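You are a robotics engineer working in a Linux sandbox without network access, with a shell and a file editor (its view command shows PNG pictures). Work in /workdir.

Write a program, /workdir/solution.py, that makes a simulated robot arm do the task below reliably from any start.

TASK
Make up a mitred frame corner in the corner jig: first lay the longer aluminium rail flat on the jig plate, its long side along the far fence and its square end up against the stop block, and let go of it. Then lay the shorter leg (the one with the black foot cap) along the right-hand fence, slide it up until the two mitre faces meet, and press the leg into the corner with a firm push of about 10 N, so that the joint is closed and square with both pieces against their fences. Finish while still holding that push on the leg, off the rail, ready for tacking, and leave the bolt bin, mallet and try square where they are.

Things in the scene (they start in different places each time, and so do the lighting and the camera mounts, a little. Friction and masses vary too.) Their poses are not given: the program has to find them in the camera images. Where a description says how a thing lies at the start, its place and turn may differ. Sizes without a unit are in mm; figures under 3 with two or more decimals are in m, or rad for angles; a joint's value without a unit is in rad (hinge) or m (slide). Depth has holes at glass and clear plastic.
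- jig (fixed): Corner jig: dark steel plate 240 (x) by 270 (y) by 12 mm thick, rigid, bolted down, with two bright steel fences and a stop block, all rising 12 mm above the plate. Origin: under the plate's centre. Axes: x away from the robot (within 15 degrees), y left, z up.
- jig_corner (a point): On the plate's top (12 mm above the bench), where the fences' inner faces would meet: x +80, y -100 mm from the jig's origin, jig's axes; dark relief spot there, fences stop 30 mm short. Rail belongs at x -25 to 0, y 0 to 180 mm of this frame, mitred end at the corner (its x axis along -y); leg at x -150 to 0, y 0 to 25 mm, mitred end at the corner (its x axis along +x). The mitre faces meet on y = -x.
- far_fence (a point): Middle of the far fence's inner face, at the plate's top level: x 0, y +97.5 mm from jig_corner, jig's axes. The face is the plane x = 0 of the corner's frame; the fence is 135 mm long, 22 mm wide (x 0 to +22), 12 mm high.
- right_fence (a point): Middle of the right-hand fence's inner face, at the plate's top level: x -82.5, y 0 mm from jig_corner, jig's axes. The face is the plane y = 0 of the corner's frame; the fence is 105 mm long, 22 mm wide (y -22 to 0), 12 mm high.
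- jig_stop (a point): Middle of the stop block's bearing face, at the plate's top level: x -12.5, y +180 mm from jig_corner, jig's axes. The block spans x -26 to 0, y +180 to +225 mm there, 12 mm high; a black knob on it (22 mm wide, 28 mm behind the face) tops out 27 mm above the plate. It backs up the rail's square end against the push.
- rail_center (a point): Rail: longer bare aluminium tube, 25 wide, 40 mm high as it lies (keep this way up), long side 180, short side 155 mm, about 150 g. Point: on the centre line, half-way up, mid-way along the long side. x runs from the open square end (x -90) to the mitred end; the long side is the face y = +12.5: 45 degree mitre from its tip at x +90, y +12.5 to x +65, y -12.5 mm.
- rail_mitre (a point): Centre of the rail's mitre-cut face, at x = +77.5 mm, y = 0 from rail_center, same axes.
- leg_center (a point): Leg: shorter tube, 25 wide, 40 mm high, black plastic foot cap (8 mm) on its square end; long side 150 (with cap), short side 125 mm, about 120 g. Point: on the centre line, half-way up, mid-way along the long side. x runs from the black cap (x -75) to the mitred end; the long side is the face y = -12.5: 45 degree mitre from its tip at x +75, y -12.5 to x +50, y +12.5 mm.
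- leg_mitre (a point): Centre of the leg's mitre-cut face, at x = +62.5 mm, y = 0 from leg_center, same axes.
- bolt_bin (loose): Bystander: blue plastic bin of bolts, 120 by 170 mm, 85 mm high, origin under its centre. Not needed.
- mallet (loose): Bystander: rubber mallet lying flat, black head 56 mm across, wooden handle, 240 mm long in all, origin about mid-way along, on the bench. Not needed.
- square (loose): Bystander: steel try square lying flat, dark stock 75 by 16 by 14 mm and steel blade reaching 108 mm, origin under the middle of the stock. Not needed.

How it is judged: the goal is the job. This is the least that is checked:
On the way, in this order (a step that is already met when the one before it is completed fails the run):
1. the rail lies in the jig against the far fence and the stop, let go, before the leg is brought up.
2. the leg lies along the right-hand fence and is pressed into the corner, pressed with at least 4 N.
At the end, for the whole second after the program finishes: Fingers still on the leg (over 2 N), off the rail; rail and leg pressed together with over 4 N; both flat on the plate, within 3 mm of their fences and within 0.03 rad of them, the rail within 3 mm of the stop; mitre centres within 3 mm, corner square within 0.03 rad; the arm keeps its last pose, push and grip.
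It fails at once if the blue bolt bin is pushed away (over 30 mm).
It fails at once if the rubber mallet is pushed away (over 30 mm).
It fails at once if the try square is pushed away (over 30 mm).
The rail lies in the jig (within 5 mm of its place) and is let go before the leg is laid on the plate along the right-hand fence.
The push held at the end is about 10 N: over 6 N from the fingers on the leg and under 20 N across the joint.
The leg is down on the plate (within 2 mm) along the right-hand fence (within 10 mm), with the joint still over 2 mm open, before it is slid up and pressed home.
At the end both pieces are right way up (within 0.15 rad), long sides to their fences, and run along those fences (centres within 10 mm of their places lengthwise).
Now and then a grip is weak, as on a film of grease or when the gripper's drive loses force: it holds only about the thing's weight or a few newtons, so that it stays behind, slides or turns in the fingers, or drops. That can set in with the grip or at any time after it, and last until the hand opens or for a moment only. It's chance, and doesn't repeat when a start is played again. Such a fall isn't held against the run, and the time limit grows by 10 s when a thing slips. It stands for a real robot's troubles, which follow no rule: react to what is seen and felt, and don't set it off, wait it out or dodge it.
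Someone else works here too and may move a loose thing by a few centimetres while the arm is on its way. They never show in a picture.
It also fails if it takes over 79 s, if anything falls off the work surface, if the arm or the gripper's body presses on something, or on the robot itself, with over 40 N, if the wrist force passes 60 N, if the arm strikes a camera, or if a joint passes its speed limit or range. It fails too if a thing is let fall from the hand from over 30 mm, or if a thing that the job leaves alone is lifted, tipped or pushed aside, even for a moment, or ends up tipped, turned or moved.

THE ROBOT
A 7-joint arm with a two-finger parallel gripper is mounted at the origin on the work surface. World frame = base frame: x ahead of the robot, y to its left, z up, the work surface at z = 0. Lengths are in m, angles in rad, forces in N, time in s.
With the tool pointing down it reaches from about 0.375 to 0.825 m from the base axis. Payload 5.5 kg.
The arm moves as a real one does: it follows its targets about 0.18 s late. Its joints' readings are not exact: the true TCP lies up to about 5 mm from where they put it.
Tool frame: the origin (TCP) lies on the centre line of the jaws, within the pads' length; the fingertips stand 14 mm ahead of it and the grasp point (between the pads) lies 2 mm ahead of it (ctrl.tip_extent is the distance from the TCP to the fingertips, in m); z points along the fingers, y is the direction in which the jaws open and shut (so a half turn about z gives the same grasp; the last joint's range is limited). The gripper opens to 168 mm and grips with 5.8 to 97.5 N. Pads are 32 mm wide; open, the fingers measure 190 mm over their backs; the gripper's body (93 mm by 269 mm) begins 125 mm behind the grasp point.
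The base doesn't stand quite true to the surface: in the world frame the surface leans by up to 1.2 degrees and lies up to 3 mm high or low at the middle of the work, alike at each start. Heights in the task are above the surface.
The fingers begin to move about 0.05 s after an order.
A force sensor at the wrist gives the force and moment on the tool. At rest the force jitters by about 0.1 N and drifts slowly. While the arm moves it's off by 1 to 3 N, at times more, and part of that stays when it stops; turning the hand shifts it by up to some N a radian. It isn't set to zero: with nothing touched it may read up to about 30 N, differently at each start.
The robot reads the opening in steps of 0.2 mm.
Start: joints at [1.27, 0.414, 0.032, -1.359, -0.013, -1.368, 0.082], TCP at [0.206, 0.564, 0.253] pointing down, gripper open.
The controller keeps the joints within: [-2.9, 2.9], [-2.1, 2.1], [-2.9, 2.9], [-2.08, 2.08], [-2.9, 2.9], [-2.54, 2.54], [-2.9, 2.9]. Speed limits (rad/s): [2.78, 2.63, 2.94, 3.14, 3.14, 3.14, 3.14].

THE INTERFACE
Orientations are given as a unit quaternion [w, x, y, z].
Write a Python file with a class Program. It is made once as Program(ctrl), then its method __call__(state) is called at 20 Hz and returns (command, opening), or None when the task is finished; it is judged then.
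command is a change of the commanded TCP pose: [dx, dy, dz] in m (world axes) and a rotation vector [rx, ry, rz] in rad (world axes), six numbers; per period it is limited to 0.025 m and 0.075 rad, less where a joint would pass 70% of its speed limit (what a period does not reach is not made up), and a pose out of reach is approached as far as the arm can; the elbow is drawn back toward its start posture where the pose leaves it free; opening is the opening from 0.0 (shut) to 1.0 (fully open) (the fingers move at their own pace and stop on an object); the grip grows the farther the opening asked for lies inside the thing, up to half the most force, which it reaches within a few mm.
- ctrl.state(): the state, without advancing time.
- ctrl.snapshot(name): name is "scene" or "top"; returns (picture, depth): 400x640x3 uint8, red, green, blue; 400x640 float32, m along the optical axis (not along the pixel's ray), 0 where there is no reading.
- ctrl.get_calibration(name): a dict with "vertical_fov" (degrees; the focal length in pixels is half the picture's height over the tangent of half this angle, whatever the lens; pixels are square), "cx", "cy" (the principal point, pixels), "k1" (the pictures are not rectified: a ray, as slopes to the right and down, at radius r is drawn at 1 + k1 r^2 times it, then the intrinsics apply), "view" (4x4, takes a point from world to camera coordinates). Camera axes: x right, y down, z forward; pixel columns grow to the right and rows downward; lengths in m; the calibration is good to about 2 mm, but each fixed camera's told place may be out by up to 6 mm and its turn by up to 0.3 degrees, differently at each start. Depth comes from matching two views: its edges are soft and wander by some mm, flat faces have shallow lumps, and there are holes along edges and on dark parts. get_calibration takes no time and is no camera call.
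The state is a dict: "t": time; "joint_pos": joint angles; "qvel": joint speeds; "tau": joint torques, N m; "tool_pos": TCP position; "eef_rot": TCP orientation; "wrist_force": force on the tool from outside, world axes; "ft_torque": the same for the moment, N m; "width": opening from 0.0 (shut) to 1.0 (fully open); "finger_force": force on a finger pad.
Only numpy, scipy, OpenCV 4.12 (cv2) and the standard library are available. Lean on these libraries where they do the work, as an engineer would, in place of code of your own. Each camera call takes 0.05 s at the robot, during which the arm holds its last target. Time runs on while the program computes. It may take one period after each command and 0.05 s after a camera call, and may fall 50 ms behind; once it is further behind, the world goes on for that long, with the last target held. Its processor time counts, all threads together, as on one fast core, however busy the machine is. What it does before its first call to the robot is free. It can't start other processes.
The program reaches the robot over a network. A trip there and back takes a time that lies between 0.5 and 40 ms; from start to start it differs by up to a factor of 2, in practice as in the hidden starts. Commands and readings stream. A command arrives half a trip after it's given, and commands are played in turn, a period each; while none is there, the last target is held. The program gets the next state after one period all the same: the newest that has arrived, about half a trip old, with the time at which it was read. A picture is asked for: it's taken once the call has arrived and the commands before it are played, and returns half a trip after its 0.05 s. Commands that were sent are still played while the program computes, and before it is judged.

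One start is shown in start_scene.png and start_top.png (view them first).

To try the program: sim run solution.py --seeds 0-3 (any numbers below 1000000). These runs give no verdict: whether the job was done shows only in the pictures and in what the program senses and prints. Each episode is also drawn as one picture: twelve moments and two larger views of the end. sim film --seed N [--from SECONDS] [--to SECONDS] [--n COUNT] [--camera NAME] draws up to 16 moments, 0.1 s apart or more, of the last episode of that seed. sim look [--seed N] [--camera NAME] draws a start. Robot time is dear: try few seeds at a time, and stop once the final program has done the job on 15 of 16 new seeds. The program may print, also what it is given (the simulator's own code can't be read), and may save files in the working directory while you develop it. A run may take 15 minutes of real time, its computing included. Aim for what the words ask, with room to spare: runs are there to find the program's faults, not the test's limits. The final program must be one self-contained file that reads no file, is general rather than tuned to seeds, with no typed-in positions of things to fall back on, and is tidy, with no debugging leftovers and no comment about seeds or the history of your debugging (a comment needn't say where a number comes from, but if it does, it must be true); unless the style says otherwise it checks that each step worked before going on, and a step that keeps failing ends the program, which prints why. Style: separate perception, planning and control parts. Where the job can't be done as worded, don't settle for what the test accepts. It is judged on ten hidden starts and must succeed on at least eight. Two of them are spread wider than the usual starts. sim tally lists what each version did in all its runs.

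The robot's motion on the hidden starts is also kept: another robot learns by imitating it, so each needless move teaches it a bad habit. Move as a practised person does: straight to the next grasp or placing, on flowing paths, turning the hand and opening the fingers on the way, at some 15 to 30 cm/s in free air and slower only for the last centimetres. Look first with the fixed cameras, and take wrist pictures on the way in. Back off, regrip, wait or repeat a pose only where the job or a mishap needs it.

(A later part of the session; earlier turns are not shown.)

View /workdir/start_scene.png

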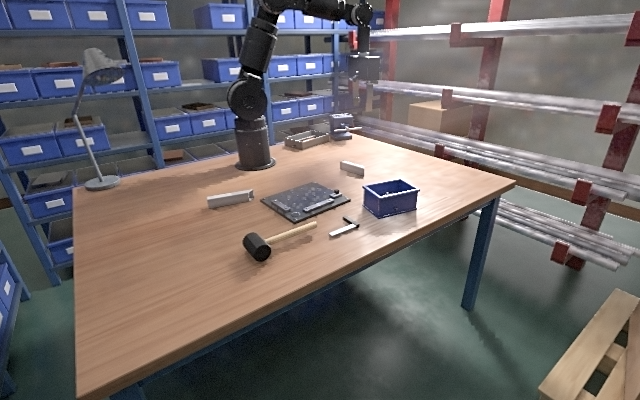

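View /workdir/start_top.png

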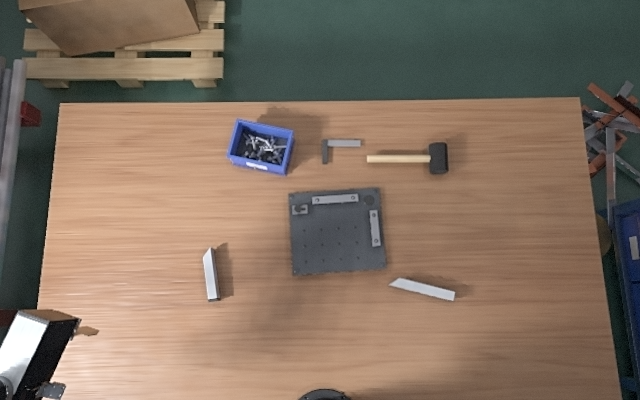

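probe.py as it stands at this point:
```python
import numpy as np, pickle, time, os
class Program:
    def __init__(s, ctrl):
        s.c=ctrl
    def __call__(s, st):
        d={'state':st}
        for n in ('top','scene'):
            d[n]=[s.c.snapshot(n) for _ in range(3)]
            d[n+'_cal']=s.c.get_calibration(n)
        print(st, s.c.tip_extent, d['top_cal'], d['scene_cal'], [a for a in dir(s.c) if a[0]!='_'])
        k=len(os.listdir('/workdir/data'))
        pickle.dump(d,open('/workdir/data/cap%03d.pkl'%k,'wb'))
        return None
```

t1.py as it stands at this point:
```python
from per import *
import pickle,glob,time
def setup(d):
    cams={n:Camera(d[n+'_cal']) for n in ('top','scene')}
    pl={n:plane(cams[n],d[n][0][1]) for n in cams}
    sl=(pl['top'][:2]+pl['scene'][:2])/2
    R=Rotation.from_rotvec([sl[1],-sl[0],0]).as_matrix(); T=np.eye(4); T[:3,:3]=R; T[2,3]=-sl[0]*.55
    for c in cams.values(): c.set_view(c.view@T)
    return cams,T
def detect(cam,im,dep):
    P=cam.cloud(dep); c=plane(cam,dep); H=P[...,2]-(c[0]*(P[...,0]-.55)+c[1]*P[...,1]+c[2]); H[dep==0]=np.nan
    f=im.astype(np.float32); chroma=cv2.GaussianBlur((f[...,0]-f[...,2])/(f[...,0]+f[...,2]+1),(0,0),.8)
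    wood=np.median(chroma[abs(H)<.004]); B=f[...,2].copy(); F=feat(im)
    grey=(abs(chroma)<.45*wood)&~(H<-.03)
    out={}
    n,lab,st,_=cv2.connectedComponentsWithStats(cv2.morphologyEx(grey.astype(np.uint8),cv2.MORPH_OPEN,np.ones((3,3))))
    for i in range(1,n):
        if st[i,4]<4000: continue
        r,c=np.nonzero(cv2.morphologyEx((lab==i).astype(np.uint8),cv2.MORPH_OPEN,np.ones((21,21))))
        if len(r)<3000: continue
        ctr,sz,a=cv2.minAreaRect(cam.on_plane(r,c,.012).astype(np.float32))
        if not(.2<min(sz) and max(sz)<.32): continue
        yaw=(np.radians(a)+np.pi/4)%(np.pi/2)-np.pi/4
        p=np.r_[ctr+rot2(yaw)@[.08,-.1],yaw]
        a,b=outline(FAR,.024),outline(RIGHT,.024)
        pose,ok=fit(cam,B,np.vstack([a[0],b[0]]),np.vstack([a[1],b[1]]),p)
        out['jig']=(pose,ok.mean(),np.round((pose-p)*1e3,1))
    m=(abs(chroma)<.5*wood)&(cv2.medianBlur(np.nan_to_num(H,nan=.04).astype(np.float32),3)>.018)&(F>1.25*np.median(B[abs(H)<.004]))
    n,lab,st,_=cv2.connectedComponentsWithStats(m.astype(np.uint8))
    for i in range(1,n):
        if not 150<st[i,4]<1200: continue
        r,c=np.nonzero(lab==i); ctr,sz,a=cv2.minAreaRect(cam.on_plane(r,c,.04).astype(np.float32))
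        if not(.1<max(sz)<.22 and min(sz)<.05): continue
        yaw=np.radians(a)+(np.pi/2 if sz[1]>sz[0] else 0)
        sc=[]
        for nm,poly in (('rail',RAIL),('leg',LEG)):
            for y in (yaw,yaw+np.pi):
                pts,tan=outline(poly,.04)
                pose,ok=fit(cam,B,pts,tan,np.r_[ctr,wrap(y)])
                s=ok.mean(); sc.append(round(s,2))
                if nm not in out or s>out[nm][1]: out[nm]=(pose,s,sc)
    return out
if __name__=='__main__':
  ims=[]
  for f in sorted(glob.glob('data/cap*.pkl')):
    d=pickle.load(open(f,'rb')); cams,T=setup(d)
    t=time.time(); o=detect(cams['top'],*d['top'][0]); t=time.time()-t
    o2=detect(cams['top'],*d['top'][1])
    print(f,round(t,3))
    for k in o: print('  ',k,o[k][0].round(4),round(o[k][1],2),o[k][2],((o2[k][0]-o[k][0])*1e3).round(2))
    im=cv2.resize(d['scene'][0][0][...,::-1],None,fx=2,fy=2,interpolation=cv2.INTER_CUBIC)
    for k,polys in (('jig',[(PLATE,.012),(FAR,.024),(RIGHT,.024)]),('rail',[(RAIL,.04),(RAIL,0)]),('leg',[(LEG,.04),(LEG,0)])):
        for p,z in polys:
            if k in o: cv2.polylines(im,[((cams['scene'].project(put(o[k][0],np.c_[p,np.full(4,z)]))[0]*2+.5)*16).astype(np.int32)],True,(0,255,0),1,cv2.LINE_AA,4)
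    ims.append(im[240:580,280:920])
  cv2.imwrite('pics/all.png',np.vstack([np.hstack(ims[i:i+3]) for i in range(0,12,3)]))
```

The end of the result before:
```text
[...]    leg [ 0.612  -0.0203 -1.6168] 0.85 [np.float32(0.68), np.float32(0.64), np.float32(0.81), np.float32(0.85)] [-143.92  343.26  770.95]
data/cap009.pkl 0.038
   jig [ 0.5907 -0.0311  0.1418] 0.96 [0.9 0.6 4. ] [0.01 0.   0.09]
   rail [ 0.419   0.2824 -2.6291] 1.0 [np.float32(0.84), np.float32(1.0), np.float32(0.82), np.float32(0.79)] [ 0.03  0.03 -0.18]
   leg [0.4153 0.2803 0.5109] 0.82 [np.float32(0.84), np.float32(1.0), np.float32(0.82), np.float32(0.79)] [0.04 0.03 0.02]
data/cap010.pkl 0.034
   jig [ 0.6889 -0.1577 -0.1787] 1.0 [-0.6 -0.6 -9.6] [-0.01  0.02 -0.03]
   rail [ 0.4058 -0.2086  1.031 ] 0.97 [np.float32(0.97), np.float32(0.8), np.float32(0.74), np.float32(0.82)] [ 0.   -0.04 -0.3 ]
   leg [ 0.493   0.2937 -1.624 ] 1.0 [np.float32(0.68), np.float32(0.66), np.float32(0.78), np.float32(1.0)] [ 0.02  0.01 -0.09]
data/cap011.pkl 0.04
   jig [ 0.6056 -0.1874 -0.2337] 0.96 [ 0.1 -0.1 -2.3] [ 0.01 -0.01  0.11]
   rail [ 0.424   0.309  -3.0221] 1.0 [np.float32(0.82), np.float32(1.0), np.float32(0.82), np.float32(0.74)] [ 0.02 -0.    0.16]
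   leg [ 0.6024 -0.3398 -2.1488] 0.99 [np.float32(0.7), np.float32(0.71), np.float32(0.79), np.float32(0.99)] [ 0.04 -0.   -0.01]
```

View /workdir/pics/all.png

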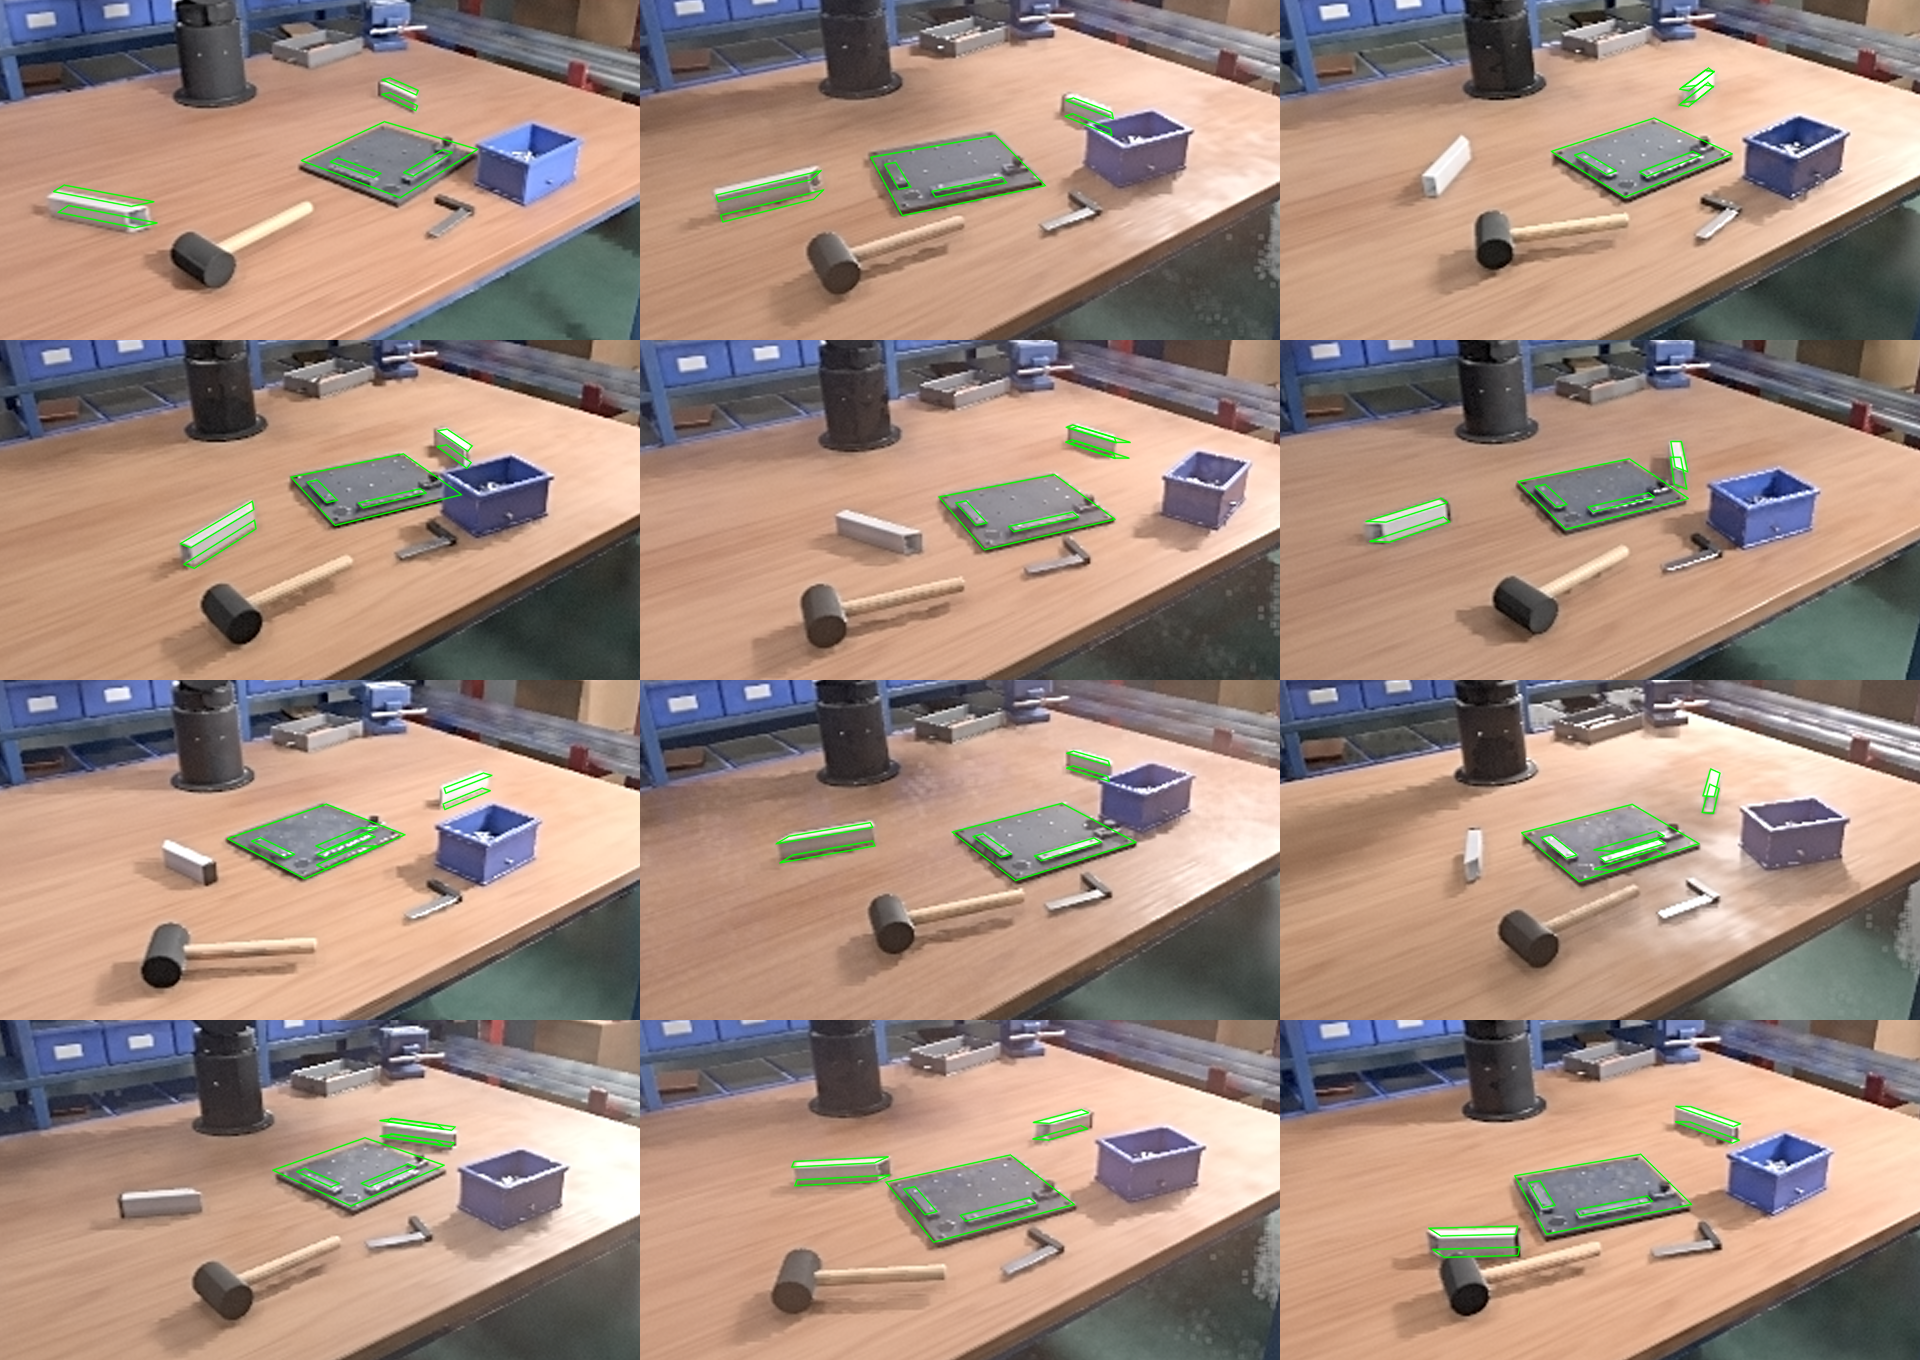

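```bash
cd /workdir; sed -i 's/m=(abs(chroma)<.5\*wood)&(cv2.medianBlur(np.nan_to_num(H,nan=.04).astype(np.float32),3)>.018)&/m=(abs(chroma)<.5*wood)\&/' t1.py; python3 t1.py | cut -c1-60 | grep -v jig
cat per.py > exp1.py; sed -n '/^def setup/,/^if __name__/p' t1.py | head -n -1 >> exp1.py; cat >> exp1.py <<'E'
import pickle,os
class Program:
    def __init__(s,ctrl): s.c=ctrl; s.g=s.run(); s.log=[]; s.pics=[]; s.tag=''
    def __call__(s,st):
        s.st=st
        try: r=next(s.g)
        except StopIteration:
            pickle.dump(dict(log=s.log,pics=s.pics,d=s.d,o=s.o,T=s.T),open('/workdir/data/exp%03d.pkl'%len([f for f in os.listdir('/workdir/data') if f[:3]=='exp']),'wb')); return None
        s.log.append((s.tag,st,s.p.copy(),s.yaw,s.op)); return r
    def meas(s): return s.T[:3,:3].T@(s.st['tool_pos']-s.T[:3,3])
    def step(s,p,yaw):
        R=Rotation.from_matrix(s.T[:3,:3])*Rotation.from_euler('xz',[np.pi,yaw])
        dr=(R*s.R.inv()).as_rotvec(); dp=s.T[:3,:3]@(p-s.p); s.p=np.array(p); s.yaw=yaw; s.R=R
        return np.r_[dp,dr],s.op
    def move(s,p,yaw,T,snap=0):
        p0,y0=s.p.copy(),s.yaw; n=int(T*20)
        for i in range(1,n+1):
            u=i/n; u=u*u*(3-2*u)
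            if snap and i%snap==0: s.snap()
            yield s.step(p0+(np.array(p)-p0)*u,y0+(yaw-y0)*u)
    def snap(s):
        s.pics.append((s.tag,s.c.snapshot('top'),s.c.state(),s.c.snapshot('scene'),s.c.state()))
    def wait(s,T): yield from s.move(s.p,s.yaw,T)
    def touch(s,d,v,thr,mx):
        f0=s.st['wrist_force'].copy(); d=np.array(d)
        for i in range(int(mx/v*20)):
            if -(s.st['wrist_force']-f0)@d>thr: break
            yield s.step(s.p+d*v/20,s.yaw)
        yield from s.wait(.7)
    def run(s):
        d={}
        for n in('top','scene'): d[n]=[s.c.snapshot(n)]; d[n+'_cal']=s.c.get_calibration(n)
        s.d=d; cams,s.T=setup(d); o=s.o=detect(cams['top'],*d['top'][0])
        q=s.st['eef_rot']; s.R=Rotation.from_quat(q,scalar_first=True); s.p=s.meas(); M=s.R.as_matrix(); s.yaw=np.arctan2(M[1,0],M[0,0]); s.op=.5
        r=o['rail'][0]; j=o['jig'][0]; turn=wrap(j[2]-np.pi/2-r[2])
        az=np.arctan2(r[1],r[0])
        y=min([r[2]+k*np.pi for k in range(-2,3)],key=lambda y:max(abs(y-az),abs(y+turn)))
        s.tag='app'; yield from s.move([*r[:2],.12],y,3.5,snap=10)
        s.tag='down'; yield from s.move([*r[:2],.035],y,1,snap=10); yield from s.wait(.5); s.snap()
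        s.tag='close'; s.op=0; yield from s.wait(1.5); s.snap()
        s.tag='lift'; yield from s.move([*r[:2],.09],y,.8); yield from s.wait(.5); s.snap()
        t=j[:2]+rot2(j[2])@[-.0125-.009,.09-.009]
        s.tag='carry'; yield from s.move([*t,.075],y+turn,2.5,snap=12); yield from s.wait(.5); s.snap()
        s.tag='lower'; yield from s.move([*t,.063],y+turn,.5)
        yield from s.touch([0,0,-1],.01,4,.03)
        s.tag='up'; yield from s.move(s.p+[0,0,.004],s.yaw,.3);yield from s.wait(.5)
        s.tag='fence'; ex=np.r_[rot2(j[2])[:,0],0]; ey=np.r_[rot2(j[2])[:,1],0]
        yield from s.touch(ex,.01,4,.025)
        s.tag='back'; yield from s.move(s.p-ex*.003,s.yaw,.3);yield from s.wait(.5)
        s.tag='stop'; yield from s.touch(ey,.01,4,.025); s.snap()
        s.tag='open'; s.op=.3; yield from s.wait(.8)
        s.tag='away'; yield from s.move(s.p+[0,0,.08],s.yaw,.8); s.snap()
        s.tag='twist'; a=np.arctan2(s.p[1],s.p[0]); yield from s.move(s.p,a+np.sign(s.yaw)*3.3,3);yield from s.wait(1)
E
sim run exp1.py --seeds 0
```

```text
data/cap000.pkl 0.052
   rail [ 0.4801 -0.437   0.5858] 1.0 [np.float32(1.0), np.f
   leg [ 0.3427  0.3413 -0.0733] 1.0 [np.float32(0.69), np.f
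data/cap001.pkl 0.047
   rail [ 0.4526 -0.386   1.4461] 0.97 [np.float32(0.97), np
   leg [0.5246 0.317  0.0691] 1.0 [np.float32(0.72), np.floa
data/cap002.pkl 0.043
   rail [0.3689 0.3514 2.012 ] 0.73 [np.float32(0.73), np.fl
   leg [ 0.3683  0.3529 -1.123 ] 0.99 [np.float32(0.73), np.
data/cap003.pkl 0.043
   rail [ 0.5551 -0.2662  1.9381] 0.96 [np.float32(0.96), np
   leg [ 0.5257  0.3238 -0.2723] 1.0 [np.float32(0.71), np.f
data/cap004.pkl 0.04
   rail [0.4337 0.4251 0.1162] 0.72 [np.float32(0.72), np.fl
   leg [0.4265 0.4243 0.1167] 1.0 [np.float32(0.72), np.floa
data/cap005.pkl 0.043
   rail [ 0.484   0.2031 -0.6314] 1.0 [np.float32(0.85), np.
   leg [ 0.4138 -0.372  -1.4636] 1.0 [np.float32(0.68), np.f
data/cap006.pkl 0.049
   rail [ 0.4914  0.4216 -1.447 ] 1.0 [np.float32(0.85), np.
   leg [0.5729 0.0101 1.7235] 0.87 [np.float32(0.65), np.flo
data/cap007.pkl 0.044
   rail [ 0.3767 -0.2567 -1.8794] 0.96 [np.float32(0.82), np
   leg [0.3989 0.4416 0.0457] 1.0 [np.float32(0.72), np.floa
data/cap008.pkl 0.043
   rail [0.4709 0.3198 2.2963] 0.99 [np.float32(0.99), np.fl
   leg [ 0.6119 -0.0203 -1.6172] 0.85 [np.float32(0.66), np.
data/cap009.pkl 0.04
   rail [ 0.419   0.2824 -2.6291] 1.0 [np.float32(0.84), np.
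   leg [0.4153 0.2803 0.5107] 0.82 [np.float32(0.84), np.flo
data/cap010.pkl 0.048
   rail [ 0.4058 -0.2086  1.0309] 0.96 [np.float32(0.96), np
   leg [ 0.493   0.2937 -1.624 ] 1.0 [np.float32(0.69), np.f
data/cap011.pkl 0.052
   rail [ 0.424  0.309 -3.022] 1.0 [np.float32(0.82), np.flo
   leg [ 0.6024 -0.3398 -2.1489] 0.99 [np.float32(0.69), np.
seed 0: stopped at 29.54 s: the program stopped with an error, or used up its computing time (29.54 s, 0.12 s of it while the program computed)
  peaks (forces smoothed over 0.04 s; joint_speed as a share of its limit): {'wrist_N': 23.53, 'joint_speed': 0.42}
  printed:
    Traceback (most recent call last):
      File "/workdir/exp1.py", line 118, in __call__
        try: r=next(s.g)
               ~~~~^^^^^
    StopIteration
    
    During handling of the above exception, another exception occurred:
    
    Traceback (most recent call last):
      File "/workdir/exp1.py", line 120, in __call__
        pickle.dump(dict(log=s.log,pics=s.pics,d=s.d,o=s.o,T=s.T),open('/workdir/data/exp%03d.pkl'%len([f for f in os.listdir('/workdir/data') if f[:3]=='exp']),'wb')); return None
        ~~~~~~~~~~~^^^^^^^^^^^^^^^^^^^^^^^^^^^^^^^^^^^^^^^^^^^^^^^^^^^^^^^^^^^^^^^^^^^^^^^^^^^^^^^^^^^^^^^^^^^^^^^^^^^^^^^^^^^^^^^^^^^^^^^^^^^^^^^^^^^^^^^^^^^^^^^^^^^^
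    OSError: [Errno 27] File too large
seed 0 drawn, picture: /workdir/pics/film_13_0.png
1 run
```

View /workdir/pics/film_13_0.png

```bash
cd /workdir; ls -la data | tail -4; rm data/exp*; cat > t2.py <<'E'
from t1 import *
ims=[]
for k in (2,4,6,8):
    d=pickle.load(open('data/cap%03d.pkl'%k,'rb')); im,dep=d['top'][0]
    f=im.astype(np.float32); chroma=cv2.GaussianBlur((f[...,0]-f[...,2])/(f[...,0]+f[...,2]+1),(0,0),.8)
    wood=np.median(chroma[150:]); print(wood,np.median(f[150:,:,2]))
    m=(abs(chroma)<.5*wood)&(feat(im)>1.25*np.median(f[150:,:,2]))
    ims.append(np.hstack([im[...,::-1],np.dstack([m*255]*3).astype(np.uint8)]))
cv2.imwrite('pics/a.png',np.vstack(ims))
E
python3 t2.py
```

View /workdir/pics/a.png

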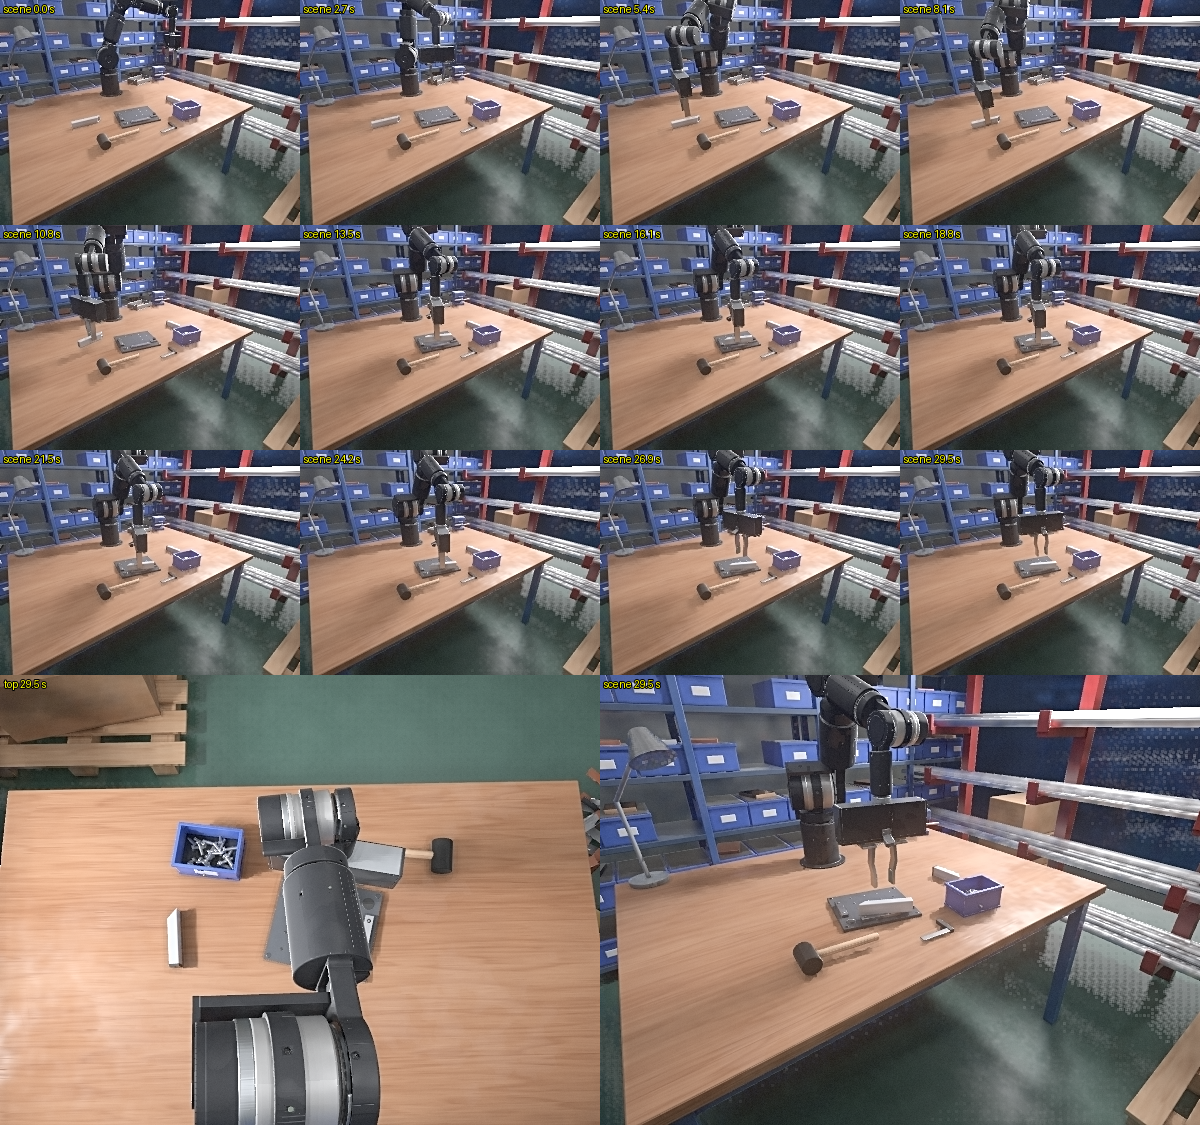

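```text
-rw-r--r-- 1 agent agent 10753879 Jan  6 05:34 cap009.pkl
-rw-r--r-- 1 agent agent 10753879 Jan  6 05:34 cap010.pkl
-rw-r--r-- 1 agent agent 10753879 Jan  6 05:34 cap011.pkl
-rw-r--r-- 1 agent agent 67108864 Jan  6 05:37 exp000.pkl
0.19304541 108.0
0.2104098 107.0
0.22368298 100.0
0.23382214 97.0
```

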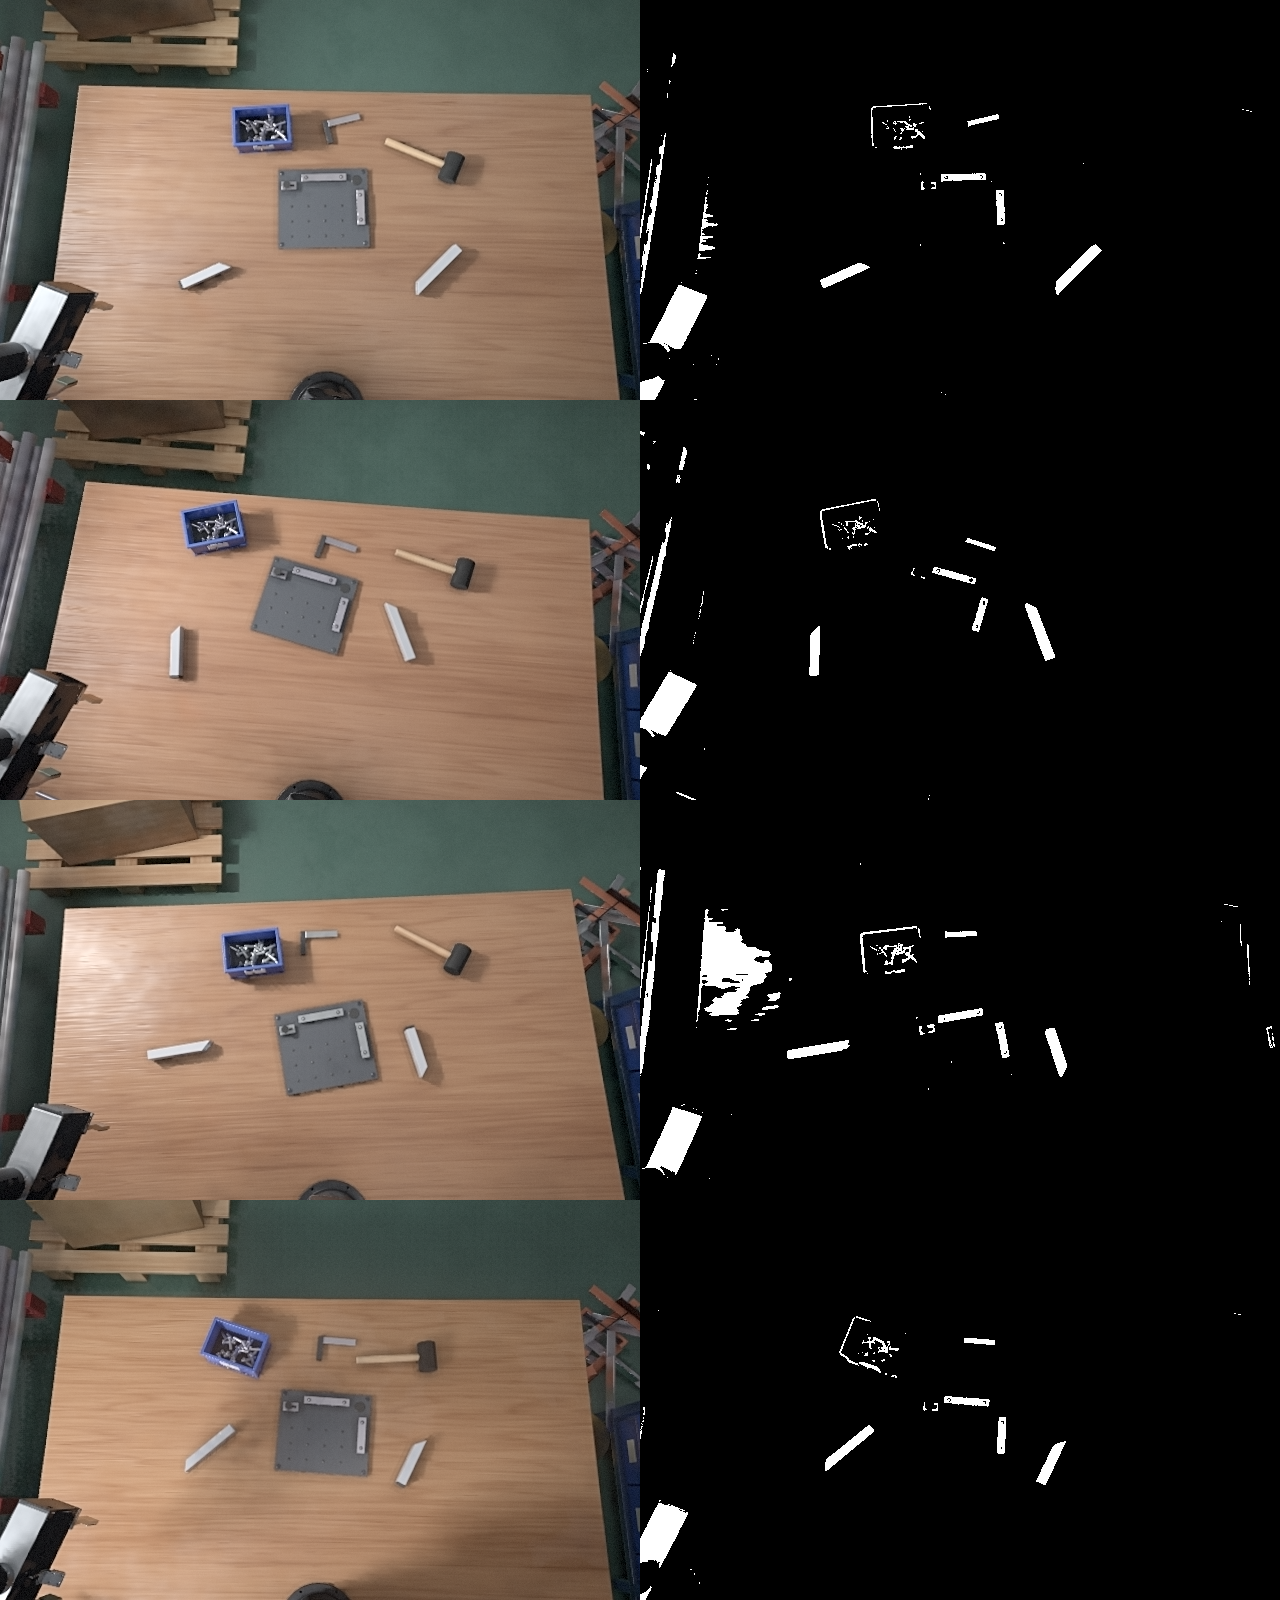

